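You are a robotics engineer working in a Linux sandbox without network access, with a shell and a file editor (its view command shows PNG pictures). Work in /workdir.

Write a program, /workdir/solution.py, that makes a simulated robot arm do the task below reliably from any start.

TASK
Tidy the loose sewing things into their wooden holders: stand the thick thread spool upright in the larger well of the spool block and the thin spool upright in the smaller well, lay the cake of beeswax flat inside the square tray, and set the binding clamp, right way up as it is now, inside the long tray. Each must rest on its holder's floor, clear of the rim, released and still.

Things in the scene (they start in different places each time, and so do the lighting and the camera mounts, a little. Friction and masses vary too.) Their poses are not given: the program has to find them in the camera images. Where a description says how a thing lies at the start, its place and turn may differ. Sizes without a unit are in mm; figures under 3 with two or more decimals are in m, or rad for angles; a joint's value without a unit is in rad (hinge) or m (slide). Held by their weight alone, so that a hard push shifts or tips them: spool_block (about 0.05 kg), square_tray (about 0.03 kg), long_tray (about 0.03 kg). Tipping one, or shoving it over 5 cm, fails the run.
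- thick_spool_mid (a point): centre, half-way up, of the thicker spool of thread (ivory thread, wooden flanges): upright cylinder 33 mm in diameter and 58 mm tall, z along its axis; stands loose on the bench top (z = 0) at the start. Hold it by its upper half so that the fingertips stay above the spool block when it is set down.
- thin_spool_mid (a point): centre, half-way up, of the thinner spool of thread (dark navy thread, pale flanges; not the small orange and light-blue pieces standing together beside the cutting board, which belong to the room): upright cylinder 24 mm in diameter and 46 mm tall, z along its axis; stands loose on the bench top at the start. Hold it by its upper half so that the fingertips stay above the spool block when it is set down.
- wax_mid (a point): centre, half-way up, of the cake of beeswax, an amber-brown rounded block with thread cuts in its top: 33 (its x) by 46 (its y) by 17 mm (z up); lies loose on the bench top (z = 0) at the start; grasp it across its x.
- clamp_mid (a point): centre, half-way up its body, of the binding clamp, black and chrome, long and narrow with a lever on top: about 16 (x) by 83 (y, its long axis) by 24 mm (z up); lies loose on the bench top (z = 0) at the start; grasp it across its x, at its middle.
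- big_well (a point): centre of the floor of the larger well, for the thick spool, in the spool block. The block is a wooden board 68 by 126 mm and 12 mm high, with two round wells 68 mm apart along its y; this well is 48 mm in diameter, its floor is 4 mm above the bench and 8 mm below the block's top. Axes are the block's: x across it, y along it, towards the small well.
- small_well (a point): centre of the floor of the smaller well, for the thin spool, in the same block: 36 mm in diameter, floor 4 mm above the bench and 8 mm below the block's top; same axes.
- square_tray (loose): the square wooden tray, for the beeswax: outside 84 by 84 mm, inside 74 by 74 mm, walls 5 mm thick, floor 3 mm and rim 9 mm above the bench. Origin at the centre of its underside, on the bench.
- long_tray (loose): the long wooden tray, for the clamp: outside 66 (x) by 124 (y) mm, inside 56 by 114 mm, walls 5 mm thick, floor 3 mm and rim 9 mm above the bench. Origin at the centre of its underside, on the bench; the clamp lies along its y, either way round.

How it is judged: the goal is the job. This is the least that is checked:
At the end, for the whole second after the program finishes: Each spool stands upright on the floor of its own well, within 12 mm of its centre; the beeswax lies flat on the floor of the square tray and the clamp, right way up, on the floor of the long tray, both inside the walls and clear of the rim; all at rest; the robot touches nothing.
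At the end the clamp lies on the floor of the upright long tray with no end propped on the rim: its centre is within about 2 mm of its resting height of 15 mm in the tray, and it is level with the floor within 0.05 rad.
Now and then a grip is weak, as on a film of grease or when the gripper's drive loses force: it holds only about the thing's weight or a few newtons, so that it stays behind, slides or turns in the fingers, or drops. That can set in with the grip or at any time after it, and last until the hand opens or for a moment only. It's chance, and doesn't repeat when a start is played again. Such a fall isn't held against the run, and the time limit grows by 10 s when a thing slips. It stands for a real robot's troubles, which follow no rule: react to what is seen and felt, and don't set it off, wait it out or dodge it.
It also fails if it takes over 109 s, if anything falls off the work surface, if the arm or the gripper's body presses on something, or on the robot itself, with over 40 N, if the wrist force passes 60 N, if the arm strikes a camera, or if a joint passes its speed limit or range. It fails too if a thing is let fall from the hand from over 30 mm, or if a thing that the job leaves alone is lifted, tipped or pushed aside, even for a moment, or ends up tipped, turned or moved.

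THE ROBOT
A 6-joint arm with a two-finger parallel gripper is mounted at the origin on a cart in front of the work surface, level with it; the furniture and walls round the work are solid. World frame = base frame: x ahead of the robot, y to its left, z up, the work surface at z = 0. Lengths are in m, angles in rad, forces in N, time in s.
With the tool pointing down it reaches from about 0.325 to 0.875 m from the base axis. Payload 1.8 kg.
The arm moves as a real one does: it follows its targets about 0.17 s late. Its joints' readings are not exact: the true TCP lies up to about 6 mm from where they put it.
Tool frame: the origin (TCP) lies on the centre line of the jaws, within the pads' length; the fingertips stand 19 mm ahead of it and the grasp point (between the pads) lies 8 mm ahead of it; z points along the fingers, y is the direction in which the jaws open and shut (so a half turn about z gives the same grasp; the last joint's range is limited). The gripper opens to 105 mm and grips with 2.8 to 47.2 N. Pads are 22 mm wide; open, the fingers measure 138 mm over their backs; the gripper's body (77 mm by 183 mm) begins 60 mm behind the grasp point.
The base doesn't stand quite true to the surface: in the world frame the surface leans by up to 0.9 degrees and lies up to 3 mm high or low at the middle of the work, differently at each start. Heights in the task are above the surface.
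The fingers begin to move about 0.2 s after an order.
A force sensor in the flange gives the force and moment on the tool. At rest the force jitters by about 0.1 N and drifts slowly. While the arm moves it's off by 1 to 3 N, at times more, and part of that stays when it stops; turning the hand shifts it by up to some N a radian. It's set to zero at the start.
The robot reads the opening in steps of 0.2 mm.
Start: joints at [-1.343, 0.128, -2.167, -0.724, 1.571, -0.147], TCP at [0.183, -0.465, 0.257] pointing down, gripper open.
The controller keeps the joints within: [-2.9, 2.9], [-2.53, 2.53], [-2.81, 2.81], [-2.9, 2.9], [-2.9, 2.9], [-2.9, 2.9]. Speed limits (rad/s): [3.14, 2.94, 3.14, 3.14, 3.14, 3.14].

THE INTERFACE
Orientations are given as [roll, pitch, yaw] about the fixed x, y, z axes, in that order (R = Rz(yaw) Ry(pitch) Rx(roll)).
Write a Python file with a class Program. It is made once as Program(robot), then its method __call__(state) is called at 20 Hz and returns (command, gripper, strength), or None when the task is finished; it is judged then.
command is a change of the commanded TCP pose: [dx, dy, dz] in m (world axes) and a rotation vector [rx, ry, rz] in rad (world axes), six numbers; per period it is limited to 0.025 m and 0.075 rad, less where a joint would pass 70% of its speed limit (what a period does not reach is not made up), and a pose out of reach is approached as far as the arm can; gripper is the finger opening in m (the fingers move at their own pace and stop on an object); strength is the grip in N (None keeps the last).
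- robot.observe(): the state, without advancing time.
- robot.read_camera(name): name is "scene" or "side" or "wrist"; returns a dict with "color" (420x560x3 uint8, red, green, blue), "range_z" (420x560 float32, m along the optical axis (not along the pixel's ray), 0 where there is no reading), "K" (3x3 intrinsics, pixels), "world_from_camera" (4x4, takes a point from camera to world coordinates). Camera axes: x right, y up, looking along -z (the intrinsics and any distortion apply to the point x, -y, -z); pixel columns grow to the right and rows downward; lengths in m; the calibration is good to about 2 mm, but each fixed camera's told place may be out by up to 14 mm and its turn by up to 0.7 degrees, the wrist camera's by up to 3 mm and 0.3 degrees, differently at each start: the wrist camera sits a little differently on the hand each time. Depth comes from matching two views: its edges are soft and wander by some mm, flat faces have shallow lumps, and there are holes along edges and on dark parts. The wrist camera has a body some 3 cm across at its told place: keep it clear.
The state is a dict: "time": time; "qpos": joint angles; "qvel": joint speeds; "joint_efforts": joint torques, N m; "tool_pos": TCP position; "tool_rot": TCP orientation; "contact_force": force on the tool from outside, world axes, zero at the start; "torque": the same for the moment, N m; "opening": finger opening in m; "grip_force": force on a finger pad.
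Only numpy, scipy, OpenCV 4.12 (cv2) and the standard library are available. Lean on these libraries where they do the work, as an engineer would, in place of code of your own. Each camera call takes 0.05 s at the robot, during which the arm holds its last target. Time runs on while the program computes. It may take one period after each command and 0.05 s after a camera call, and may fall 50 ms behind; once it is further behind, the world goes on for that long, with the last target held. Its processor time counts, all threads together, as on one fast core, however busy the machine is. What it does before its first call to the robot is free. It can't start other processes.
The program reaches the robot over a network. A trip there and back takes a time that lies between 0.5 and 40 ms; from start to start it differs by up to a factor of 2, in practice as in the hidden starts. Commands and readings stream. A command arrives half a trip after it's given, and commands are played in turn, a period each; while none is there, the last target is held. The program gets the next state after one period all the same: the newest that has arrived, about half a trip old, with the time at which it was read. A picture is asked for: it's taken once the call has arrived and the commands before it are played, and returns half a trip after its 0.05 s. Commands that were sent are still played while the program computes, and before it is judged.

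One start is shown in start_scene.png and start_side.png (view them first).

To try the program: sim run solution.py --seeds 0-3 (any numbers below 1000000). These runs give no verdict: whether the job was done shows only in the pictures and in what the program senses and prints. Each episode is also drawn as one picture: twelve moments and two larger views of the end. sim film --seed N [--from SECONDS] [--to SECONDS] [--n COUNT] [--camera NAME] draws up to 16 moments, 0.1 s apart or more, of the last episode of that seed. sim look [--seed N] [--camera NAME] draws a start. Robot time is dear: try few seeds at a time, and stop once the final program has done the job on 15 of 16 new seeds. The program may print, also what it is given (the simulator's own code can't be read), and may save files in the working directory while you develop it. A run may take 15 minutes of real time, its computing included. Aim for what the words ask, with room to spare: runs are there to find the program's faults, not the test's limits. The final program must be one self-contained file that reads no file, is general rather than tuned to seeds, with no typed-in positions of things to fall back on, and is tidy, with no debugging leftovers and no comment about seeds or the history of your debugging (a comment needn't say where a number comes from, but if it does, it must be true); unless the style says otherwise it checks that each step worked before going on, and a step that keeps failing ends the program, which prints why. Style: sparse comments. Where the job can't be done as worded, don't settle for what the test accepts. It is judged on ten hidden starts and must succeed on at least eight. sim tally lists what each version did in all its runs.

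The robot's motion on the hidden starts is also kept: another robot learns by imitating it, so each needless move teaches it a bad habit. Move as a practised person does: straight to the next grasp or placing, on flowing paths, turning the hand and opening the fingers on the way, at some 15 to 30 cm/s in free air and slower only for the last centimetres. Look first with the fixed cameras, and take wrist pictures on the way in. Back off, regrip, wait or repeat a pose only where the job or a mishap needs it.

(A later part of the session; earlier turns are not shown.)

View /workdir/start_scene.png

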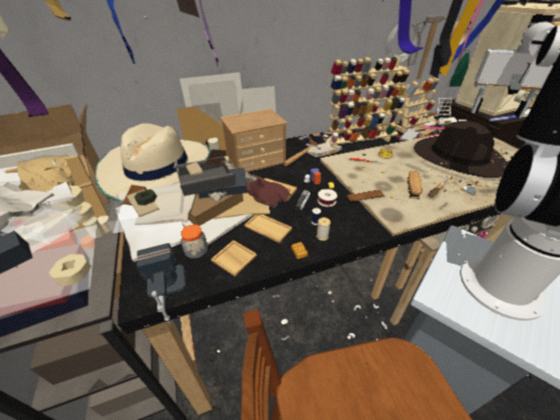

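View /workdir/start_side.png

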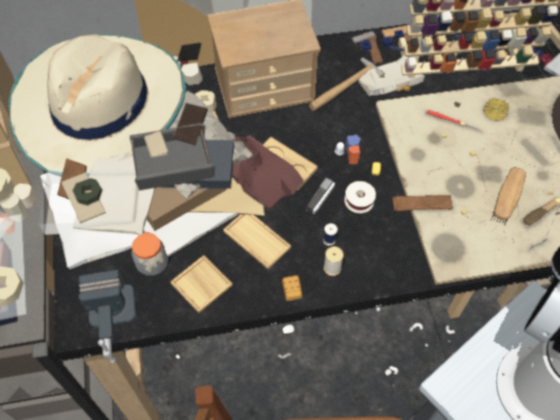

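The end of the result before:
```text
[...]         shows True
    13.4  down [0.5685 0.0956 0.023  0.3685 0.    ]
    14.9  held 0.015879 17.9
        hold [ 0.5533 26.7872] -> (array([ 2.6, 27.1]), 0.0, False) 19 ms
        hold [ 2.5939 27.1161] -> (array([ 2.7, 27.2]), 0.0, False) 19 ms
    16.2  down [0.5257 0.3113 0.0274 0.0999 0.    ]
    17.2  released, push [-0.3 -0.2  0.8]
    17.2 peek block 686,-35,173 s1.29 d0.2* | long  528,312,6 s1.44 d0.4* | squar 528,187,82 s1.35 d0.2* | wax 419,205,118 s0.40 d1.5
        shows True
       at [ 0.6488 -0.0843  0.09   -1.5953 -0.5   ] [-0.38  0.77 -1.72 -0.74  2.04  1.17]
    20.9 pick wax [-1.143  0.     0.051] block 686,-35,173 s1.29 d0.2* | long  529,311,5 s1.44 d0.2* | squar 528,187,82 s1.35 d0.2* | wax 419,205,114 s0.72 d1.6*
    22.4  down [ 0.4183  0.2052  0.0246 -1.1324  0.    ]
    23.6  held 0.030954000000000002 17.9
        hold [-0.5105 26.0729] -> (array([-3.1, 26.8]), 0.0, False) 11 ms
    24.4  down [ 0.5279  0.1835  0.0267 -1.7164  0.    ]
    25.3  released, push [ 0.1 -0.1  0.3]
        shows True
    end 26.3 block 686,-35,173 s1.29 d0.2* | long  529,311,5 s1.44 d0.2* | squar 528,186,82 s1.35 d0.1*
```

View /workdir/pics/s13.png

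```bash
cd /workdir/dev; cat > lg.py <<'E'
import sys,pickle,numpy as np
np.set_printoptions(precision=1,suppress=True,linewidth=200)
p,l=pickle.load(open('../data/r%s.pkl'%sys.argv[1],'rb'));a,b=map(float,sys.argv[2:4]);prev=None
for st,c,o,h,t in l:
    if a<=st['time']<=b:
        v=0 if prev is None else np.linalg.norm(st['tool_pos']-prev['tool_pos'])/max(st['time']-prev['time'],1e-3)
        print('%.2f'%st['time'],st['tool_pos']*1000,c[:3]*1000,'v%.2f'%v,'o%.1f/%.0f g%.1f'%(st['opening']*1000,o*1000,st['grip_force']),st['contact_force'],h,int(t*1000),'PIC' if any(x['st']['time']==st['time'] for x in p) else '')
    prev=st
E
python3 lg.py 13 2 9.4
```

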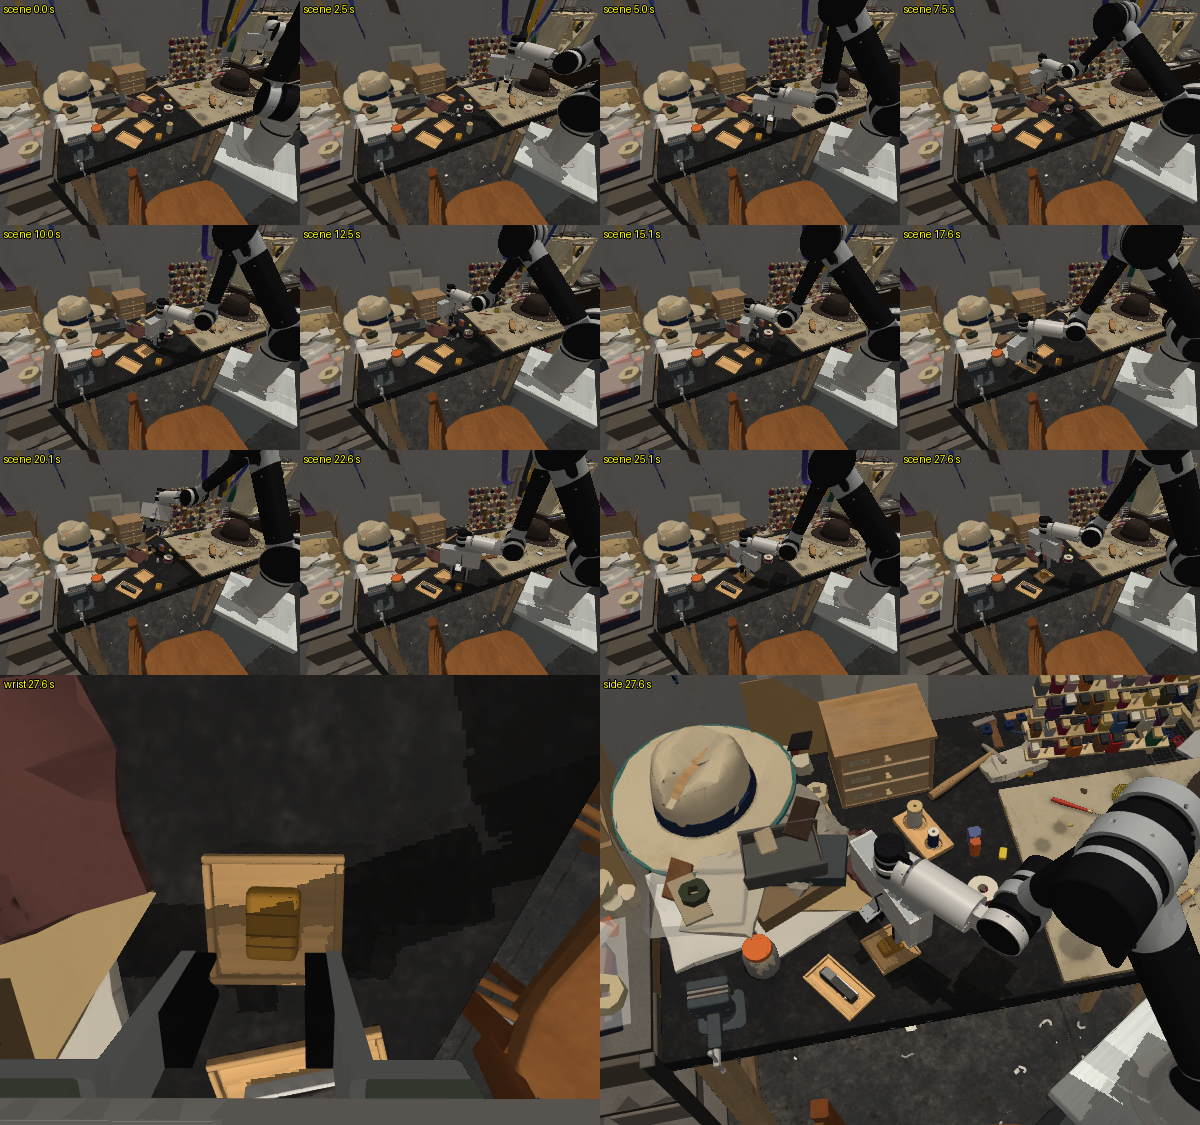

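```text
2.01 [ 289.6 -153.6  219.8] [308.2 -96.5 212.3] v0.25 o51.1/51 g0.0 [ 0.8 -1.2 -0.4] None 5 
2.06 [ 293.9 -141.5  218.4] [312.5 -83.8 210.7] v0.26 o51.1/51 g0.0 [ 0.3 -0.9 -0.3] None 0 
2.11 [ 298.3 -129.1  217.5] [316.8 -71.1 209.2] v0.26 o51.1/51 g0.0 [ 0.5 -0.5 -0.5] None 0 
2.16 [ 302.9 -116.7  217.1] [321.1 -58.4 207.6] v0.26 o51.1/51 g0.0 [-0.1 -0.7 -0.2] None 0 
2.21 [ 307.5 -104.2  216.6] [325.4 -45.7 206. ] v0.27 o51.1/51 g0.0 [-0.1 -0.8  0. ] None 0 
2.26 [312.1 -91.6 215.7] [329.8 -33.  204.4] v0.27 o51.1/51 g0.0 [ 1.  -1.3  0.3] None 11 PIC
2.38 [321.3 -63.8 212. ] [334.  -20.5 202.4] v0.25 o51.1/51 g0.0 [ 0.3  0.7 -0.7] None 28 
2.42 [323.8 -55.3 210.3] [338.2  -8.3 199.6] v0.18 o51.1/51 g0.0 [-0.2 -0.2  0.1] None 39 
2.48 [326.5 -46.8 209.2] [342.2   3.5 195.5] v0.18 o51.1/51 g0.0 [ 0.4 -0.8  0.2] None 29 
2.52 [329.5 -37.1 207.8] [345.9  14.6 189.8] v0.21 o51.1/51 g0.0 [-0.3 -0.3  0.5] None 24 
2.58 [332.8 -26.2 205.9] [349.5  25.2 182.8] v0.23 o51.1/51 g0.0 [-0.4  0.1  0.4] None 26 
2.62 [336.5 -15.  203.2] [353.   35.4 175. ] v0.24 o51.1/51 g0.0 [ 0.2 -0.   0.4] None 18 
2.67 [340.6  -3.7 199.7] [356.5  45.5 166.7] v0.25 o51.1/51 g0.0 [-0.3 -0.6  0. ] None 0 
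2.73 [345.2   7.2 195.4] [359.9  55.7 158.5] v0.25 o51.1/51 g0.0 [ 1.2 -0.1  0.4] None 0 
2.77 [350.   17.8 190. ] [363.3  65.8 150.2] v0.26 o51.1/51 g0.0 [0.2 0.7 1. ] None 0 
2.83 [354.4  28.3 183.3] [366.8  75.8 141.9] v0.26 o51.1/51 g0.0 [-0.4  0.6  0.6] None 0 
2.88 [358.3  38.6 175.5] [370.2  85.9 133.6] v0.27 o51.1/51 g0.0 [-0.  -0.2  0.7] None 0 
2.92 [361.3  48.9 166.8] [373.6  96.  125.4] v0.28 o51.1/51 g0.0 [-0.  -0.1  0.3] None 16 PIC
3.03 [363.5  70.  146. ] [377.1 106.1 117.1] v0.27 o51.1/51 g0.0 [-0.6  0.7 -0.9] None 26 
3.08 [363.7  77.  138.1] [380.3 115.6 109.3] v0.21 o51.1/51 g0.0 [-0.4 -0.2 -1.1] None 32 
3.13 [366.3  84.1 133. ] [383.1 123.9 102.5] v0.18 o51.1/51 g0.0 [-1.8 -0.7  0.9] None 33 
3.18 [370.3  91.9 128.3] [385.3 130.3  97.2] v0.20 o51.1/51 g0.0 [ 0.2 -0.1  0.7] None 30 
3.23 [374.  100.5 122.4] [386.6 134.3  94. ] v0.22 o51.1/51 g0.0 [1.2 0.2 1.8] None 15 
3.28 [376.9 108.9 115.3] [387.3 136.3  92.4] v0.23 o51.1/51 g0.0 [-0.2 -0.1  0.6] None 0 
3.33 [378.9 116.6 108. ] [387.6 137.   91.8] v0.22 o51.1/51 g0.0 [-0.   0.8 -0.4] None 0 
3.38 [380.2 122.9 101.6] [387.6 137.   91.8] v0.18 o51.1/51 g0.0 [ 0.   0.5 -0.7] None 0 
3.43 [381.1 127.6  96.8] [387.6 137.   91.8] v0.13 o51.1/51 g0.0 [ 0.3  0.5 -0.5] None 0 
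3.48 [381.9 130.7  94. ] [387.6 137.   91.8] v0.09 o51.1/51 g0.0 [-0.5  1.  -0.4] None 0 
3.53 [383.2 132.8  93.1] [387.6 137.   91.8] v0.05 o51.1/51 g0.0 [0.1 0.8 0.2] None 12 PIC
3.64 [386.1 134.9  94. ] [387.6 137.   91.8] v0.03 o51.1/51 g0.0 [ 0.1 -0.2 -0.4] None 24 
3.69 [386.9 135.4  94.4] [387.6 137.   91.8] v0.02 o51.1/51 g0.0 [ 0.1 -0.  -0.2] None 29 
3.74 [387.5 135.7  94.5] [387.6 137.   91.8] v0.01 o51.1/51 g0.0 [0.  0.4 0.3] None 24 
3.79 [387.7 135.8  94.4] [387.6 137.   91.8] v0.01 o51.1/51 g0.0 [0.1 0.2 0.1] None 28 
3.84 [387.7 136.   94.1] [387.9 137.   91.5] v0.01 o51.1/51 g0.0 [-0.1 -0.2 -0.1] None 9 
3.89 [387.7 136.1  93.7] [388.9 136.8  90.6] v0.01 o51.1/51 g0.0 [-0. -0.  0.] None 0 
3.94 [387.7 136.2  93.4] [390.4 136.5  88.8] v0.01 o51.1/51 g0.0 [-0.4 -0.1  0.1] None 0 
3.99 [387.9 136.2  93.1] [392.6 136.1  85.5] v0.01 o51.1/51 g0.0 [ 0.1 -0.2  0. ] None 0 
4.04 [388.5 136.3  92.7] [394.8 135.7  81. ] v0.01 o51.1/51 g0.0 [-0.5  0.   0.2] None 0 
4.09 [389.6 136.5  92. ] [396.3 135.4  75.6] v0.03 o51.1/51 g0.0 [-0.1 -0.   0.4] None 0 
4.14 [391.2 136.8  90.6] [397.2 135.2  70.1] v0.04 o51.1/51 g0.0 [0.3 0.1 0. ] None 0 
4.19 [393.1 137.1  88. ] [397.5 135.1  65.3] v0.06 o51.1/51 g0.0 [0.1 0.6 0.4] None 0 
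4.24 [394.7 137.3  84.1] [397.5 135.1  61.4] v0.08 o51.1/51 g0.0 [0.  0.4 1.2] None 0 
4.29 [395.8 137.5  79.1] [397.5 135.1  58.2] v0.10 o51.1/51 g0.0 [ 0.1 -0.  -0. ] None 0 
4.34 [396.2 137.6  73.7] [397.5 135.1  55.6] v0.11 o51.1/51 g0.0 [ 0.2  0.2 -0.2] None 0 
4.39 [396.3 137.6  68.4] [397.5 135.1  53.6] v0.11 o51.1/51 g0.0 [ 0.7 -0.1  0.6] None 0 
4.44 [396.1 137.5  63.6] [397.5 135.1  52. ] v0.10 o51.1/51 g0.0 [ 0.5 -0.8  0.5] None 1 
4.49 [395.9 137.5  59.7] [397.5 135.1  51.1] v0.08 o51.1/51 g0.0 [ 0.5  0.2 -0.1] None 0 
4.54 [395.8 137.5  56.7] [397.5 135.1  50.6] v0.06 o51.1/51 g0.0 [-0.1  0.1  0.4] None 0 
4.59 [395.8 137.5  54.5] [397.5 135.1  50.4] v0.04 o51.1/51 g0.0 [0.1 0.1 0.4] None 0 
4.64 [396.  137.5  53. ] [397.5 135.1  50.4] v0.03 o51.1/0 g0.0 [-0.   0.6 -0.3] None 0 
4.69 [396.3 137.1  52.2] [397.5 135.1  50.4] v0.02 o51.1/0 g0.0 [0.  0.1 0.3] None 0 
4.74 [396.7 136.6  51.8] [397.5 135.1  50.4] v0.01 o51.1/0 g0.0 [-0.1  0.2 -0.3] None 0 
4.79 [397.1 136.2  51.7] [397.5 135.1  50.4] v0.01 o51.1/0 g0.0 [-0.2  0.2  0.3] None 0 
4.84 [397.4 135.8  51.8] [397.5 135.1  50.4] v0.01 o51.1/0 g0.0 [0.  0.1 0. ] None 0 
4.89 [397.7 135.5  52. ] [397.5 135.1  50.4] v0.01 o47.8/0 g0.0 [ 0.4  0.3 -0. ] None 0 
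4.94 [397.8 135.2  52. ] [397.5 135.1  50.4] v0.01 o40.6/0 g0.0 [ 0.2  0.2 -0.3] None 0 
4.99 [397.9 135.   52.1] [397.5 135.1  50.4] v0.00 o32.2/0 g14.8 [-0.2  0.1  1.3] None 0 
5.04 [398.  134.9  52.1] [397.5 135.1  50.4] v0.00 o32.0/0 g18.0 [-0.2  0.2 -0. ] None 0 
5.09 [398.  134.8  52.1] [397.5 135.1  51. ] v0.00 o32.0/0 g18.0 [0.5 0.2 0.1] thick spool 11 
5.14 [398.  134.8  52.1] [397.5 135.1  52.7] v0.00 o32.0/0 g18.0 [0.2 0.7 3.3] thick spool 0 
5.19 [398.1 134.8  52. ] [397.6 135.1  56. ] v0.00 o32.0/0 g18.0 [-0.4  0.5  4.7] thick spool 0 
5.24 [398.1 134.8  52. ] [398.5 134.6  61.5] v0.00 o32.0/0 g18.0 [-0.3  0.7  4.4] thick spool 0 
5.29 [398.1 134.7  52.1] [400.8 133.3  68.4] v0.00 o32.0/0 g18.0 [0.1 0.9 1.1] thick spool 0 
5.34 [397.5 134.5  52.1] [405.1 131.   76.1] v0.01 o32.0/0 g18.0 [ 0.3  0.2 -0.3] thick spool 0 
5.39 [396.6 134.   53.3] [411.7 127.3  83.9] v0.03 o32.0/0 g18.0 [-0.1 -0.1 -1.3] thick spool 0 
5.44 [396.8 133.3  56.9] [420.1 122.7  91.4] v0.07 o32.0/0 g18.0 [-1.   1.2 -1.5] thick spool 0 
5.49 [399.1 132.   62.6] [429.8 117.4  98.1] v0.13 o32.0/0 g18.0 [-0.9  1.  -0.8] thick spool 0 
5.54 [403.7 130.   69.8] [440.2 111.7 103.7] v0.18 o32.0/0 g18.0 [-0.7  0.6 -0. ] thick spool 0 
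5.59 [410.3 127.1  77.7] [450.9 105.7 107.9] v0.21 o32.0/0 g18.0 [-0.7  1.5 -0.5] thick spool 0 
5.64 [418.5 123.3  85.8] [462.1  99.6 110.3] v0.24 o32.0/0 g18.0 [-1.6  1.  -0.7] thick spool 25 PIC
5.75 [438.9 113.3 101.2] [473.7  93.2 111.5] v0.25 o32.0/0 g18.0 [ 1.3 -1.1 -0.9] thick spool 25 
5.80 [446.1 109.3 105.6] [485.4  86.8 111.7] v0.19 o32.0/0 g18.0 [-0.2  0.5  0.7] thick spool 24 
5.85 [453.  105.2 107.9] [497.2  80.3 111.3] v0.17 o32.0/0 g18.0 [-0.3  1.2  0.5] thick spool 23 
5.90 [461.4 100.4 109.3] [509.   73.8 110.7] v0.20 o32.0/0 g18.0 [-1.4  0.1  0.3] thick spool 27 
5.95 [471.7  95.  111.6] [520.8  67.3 109.8] v0.24 o32.0/0 g18.0 [-0.6 -0.2  1.5] thick spool 26 
6.00 [483.3  89.1 114.1] [532.6  60.8 108.7] v0.27 o32.0/0 g18.0 [0.1 0.2 1. ] thick spool 7 
6.05 [495.1  82.9 115.4] [544.4  54.3 107.4] v0.27 o32.0/0 g18.0 [ 0.4 -0.9  1.5] thick spool 0 
6.10 [506.8  76.5 115.4] [556.2  47.9 106. ] v0.27 o32.0/0 g18.0 [ 0.6 -0.5  0.4] thick spool 0 
6.15 [518.3  70.  114.6] [567.9  41.4 104.6] v0.27 o32.0/0 g18.0 [ 1.2 -0.5 -0.2] thick spool 0 
6.20 [529.8  63.5 113.3] [579.7  35.  103.2] v0.27 o32.0/0 g18.0 [ 0.5 -0.5  0.4] thick spool 0 
6.25 [541.4  57.  111.9] [591.5  28.6 101.8] v0.27 o32.0/0 g18.0 [ 0.7 -1.1  0.2] thick spool 0 
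6.30 [553.1  50.5 110.4] [603.3  22.1 100.4] v0.27 o32.0/0 g18.0 [ 0.2 -0.7 -0.1] thick spool 0 
6.35 [564.8  44.  109. ] [615.1  15.7  99. ] v0.27 o32.0/0 g18.0 [ 0.3 -1.6 -0.4] thick spool 0 
6.40 [576.5  37.5 107.6] [626.9   9.3  97.6] v0.27 o32.0/0 g18.0 [ 1.5 -1.3  0.8] thick spool 0 
6.45 [588.3  31.1 106.2] [638.7   2.8  96.2] v0.27 o32.0/0 g18.0 [ 0.8 -2.  -0.2] thick spool 0 
6.50 [600.1  24.6 104.8] [650.4  -3.6  94.8] v0.27 o32.0/0 g18.0 [ 0.9 -1.5 -1. ] thick spool 24 PIC
6.61 [624.3  11.2 101.7] [662.2 -10.   93.4] v0.26 o32.0/0 g18.0 [ 1.7 -2.6 -0.5] thick spool 28 
6.66 [632.    6.5  99.9] [674.  -16.4  92. ] v0.18 o32.0/0 g18.0 [ 0.6 -2.5 -1.4] thick spool 33 
6.71 [639.8   2.1  98.8] [685.6 -22.8  90.7] v0.18 o32.0/0 g18.0 [-1.  -2.2 -0.9] thick spool 32 
6.76 [649.6  -2.8  98.6] [696.3 -28.6  89.4] v0.22 o32.0/0 g18.0 [ 0.2 -2.5 -0.8] thick spool 30 
6.81 [660.5  -8.5  98.3] [705.3 -33.5  87.9] v0.25 o32.0/0 g18.0 [ 1.2 -2.3  0.7] thick spool 3 
6.86 [671.7 -14.5  97.4] [712.  -36.9  85.8] v0.25 o32.0/0 g18.0 [ 0.3 -2.5 -0.7] thick spool 0 
6.91 [682.6 -20.4  95.9] [715.9 -38.8  82.7] v0.25 o32.0/0 g18.0 [ 0.4 -2.1 -0.3] thick spool 0 
6.96 [692.6 -26.1  94. ] [717.7 -39.4  78.4] v0.23 o32.0/0 g18.0 [ 0.3 -2.4 -1.4] thick spool 0 
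7.01 [701.2 -31.   91.8] [718.2 -39.4  73.5] v0.20 o32.0/0 g18.0 [ 2.8 -3.9 -0.4] thick spool 0 
7.06 [707.9 -34.7  89.2] [718.2 -39.2  68.5] v0.16 o32.0/0 g18.0 [ 2.3 -3.8  0.2] thick spool 0 
7.11 [712.6 -37.3  86. ] [718.2 -39.1  64.2] v0.13 o32.0/0 g18.0 [ 1.9 -3.   0.2] thick spool 0 
7.16 [715.6 -38.8  82.1] [718.2 -39.1  60.7] v0.10 o32.0/0 g18.0 [ 1.5 -2.3  0.4] thick spool 0 
7.21 [716.6 -39.3  77.1] [718.2 -39.1  57.9] v0.10 o32.0/0 g18.0 [ 1.8 -2.8  0.5] thick spool 0 
7.26 [716.4 -39.3  71.4] [718.2 -39.1  55.4] v0.12 o32.0/0 g18.0 [ 1.3 -2.3  0.6] thick spool 0 
7.31 [716.  -39.2  66.1] [718.2 -39.1  53.2] v0.11 o32.0/0 g18.0 [ 1.4 -2.6 -0.5] thick spool 0 
7.36 [716.3 -39.3  62.3] [718.2 -39.1  51.5] v0.08 o32.0/0 g18.0 [ 1.1 -3.2  0.2] thick spool 0 
7.41 [716.8 -39.4  59.3] [718.2 -39.1  50.3] v0.06 o32.0/0 g18.0 [ 1.1 -2.9  0. ] thick spool 0 
7.46 [717.2 -39.5  56.8] [718.2 -39.1  49.6] v0.05 o32.0/0 g18.0 [ 1.  -2.3  0.6] thick spool 0 
7.51 [717.5 -39.5  54.8] [718.2 -39.1  49.3] v0.04 o32.0/0 g18.0 [ 1.2 -2.5  0.6] thick spool 0 
7.56 [717.7 -39.5  53.1] [718.2 -39.1  49.2] v0.03 o32.0/46 g18.0 [ 0.9 -3.1 -0. ] None 16 
7.61 [717.8 -39.6  51.9] [718.2 -39.1  49.2] v0.03 o32.0/46 g18.0 [ 1.2 -2.9 -0.1] None 9 
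7.66 [717.9 -39.6  51. ] [718.2 -39.1  49.2] v0.02 o32.0/46 g18.0 [ 1.5 -2.8  0.1] None 9 
7.71 [718.1 -39.6  50.6] [718.2 -39.1  49.2] v0.01 o32.0/46 g18.0 [ 1.  -2.3  1.5] None 0 
7.76 [718.3 -39.6  50.7] [718.2 -39.1  49.2] v0.01 o32.0/46 g18.0 [ 1.4 -2.5  1. ] None 0 
7.81 [718.4 -39.7  50.7] [718.2 -39.1  49.8] v0.00 o35.2/46 g0.0 [ 1.5 -2.4  0.3] None 8 
7.86 [718.5 -39.7  50.7] [718.2 -39.1  51.5] v0.00 o41.6/46 g0.0 [ 1.1 -2.3  0.2] None 0 
7.91 [718.5 -39.7  50.7] [718.2 -39.1  54.8] v0.00 o44.4/46 g0.0 [ 1.2 -2.8  0.3] None 0 
7.96 [718.5 -39.7  50.7] [718.2 -39.1  60.5] v0.00 o45.4/46 g0.0 [ 1.3 -2.6  0.6] None 0 
8.01 [718.5 -39.6  50.7] [717.8 -38.8  67.5] v0.00 o45.8/46 g0.0 [ 1.3 -2.5  0.1] None 0 
8.06 [718.5 -39.7  50.8] [716.2 -37.8  74.9] v0.00 o45.8/46 g0.0 [ 1.2 -2.7 -0.3] None 1 
8.11 [718.3 -39.6  51.9] [712.7 -35.7  81.6] v0.02 o46.0/46 g0.0 [ 1.2 -2.6 -0.5] None 0 
8.16 [718.  -39.6  55.5] [706.7 -32.   86.7] v0.07 o46.0/46 g0.0 [ 1.3 -2.8 -1.6] None 0 
8.21 [718.7 -39.7  63. ] [698.2 -26.8  90.1] v0.15 o46.0/46 g0.0 [ 1.9 -2.8 -0.7] None 0 
8.26 [718.3 -39.6  72. ] [688.  -20.6  92.5] v0.18 o46.0/46 g0.0 [ 2.1 -2.2 -0.3] None 0 
8.31 [715.7 -39.2  80.4] [676.8 -13.8  94.2] v0.18 o46.0/46 g0.0 [ 2.5 -2.3  0.7] None 0 
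8.36 [710.  -38.1  86.4] [665.4  -6.8  95.7] v0.17 o46.0/42 g0.0 [ 1.8 -2.8  0.5] None 12 PIC
8.47 [692.4 -29.6  93.6] [654.    0.2  97.3] v0.19 o46.0/42 g0.0 [ 0.8 -2.2 -0.7] None 23 
8.52 [686.2 -25.5  96.3] [642.5   7.2  98.8] v0.16 o46.0/42 g0.0 [ 1.6 -2.4  0.3] None 27 
8.57 [679.1 -21.1  97.7] [631.1  14.2 100.2] v0.17 o46.0/42 g0.0 [ 2.2 -2.6  0.4] None 22 
8.62 [670.1 -15.7  98. ] [619.6  21.2 101.3] v0.21 o46.0/42 g0.0 [ 2.  -2.9  0.2] None 3 
8.67 [659.8  -9.4  98.4] [608.2  28.2 101.9] v0.24 o43.8/42 g0.0 [ 2.9 -2.4 -0. ] None 0 
8.72 [649.1  -2.7  99.6] [596.8  35.2 101.8] v0.25 o42.6/42 g0.0 [ 1.5 -3.2  0.6] None 0 
8.77 [638.3   4.3 101.1] [585.3  42.2 101. ] v0.26 o42.2/42 g0.0 [ 1.9 -3.   0.3] None 0 
8.82 [627.5  11.3 102.7] [573.9  49.2  99.7] v0.26 o42.0/42 g0.0 [ 0.6 -3.2  0. ] None 0 
8.87 [616.5  18.4 103.8] [562.5  56.2  98. ] v0.26 o42.0/42 g0.0 [ 0.8 -3.2  0.4] None 0 
8.92 [605.5  25.6 104.2] [551.1  63.2  96.3] v0.26 o42.0/42 g0.0 [ 0.5 -2.5 -0.3] None 13 PIC
9.03 [580.7  41.2 102.6] [539.6  70.2  94.6] v0.25 o42.0/42 g0.0 [ 0.7 -1.9 -0.8] None 22 
9.08 [573.4  45.9 102. ] [528.2  77.1  92.9] v0.17 o42.0/42 g0.0 [ 1.1 -2.7  0.5] None 23 
9.13 [566.2  50.5 101. ] [517.1  83.9  91.2] v0.17 o42.0/42 g0.0 [ 1.8 -4.   1. ] None 23 
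9.18 [557.3  55.9  99.3] [507.   90.1  89.2] v0.21 o42.0/42 g0.0 [ 1.6 -2.6  0.3] None 14 
9.23 [547.2  62.1  97.4] [498.7  95.2  86.7] v0.24 o42.0/42 g0.0 [ 1.6 -3.3 -0.2] None 0 
9.28 [536.7  68.6  95.5] [492.8  98.8  83.2] v0.25 o42.0/42 g0.0 [ 0.7 -3.2 -0.2] None 0 
9.33 [526.5  75.2  93.8] [489.4 100.9  78.3] v0.25 o42.0/42 g0.0 [ 0.8 -2.8 -0.5] None 0 
9.38 [517.1  81.3  92. ] [487.9 101.8  72.4] v0.23 o42.0/42 g0.0 [ 0.2 -2.2  0.2] None 0
```

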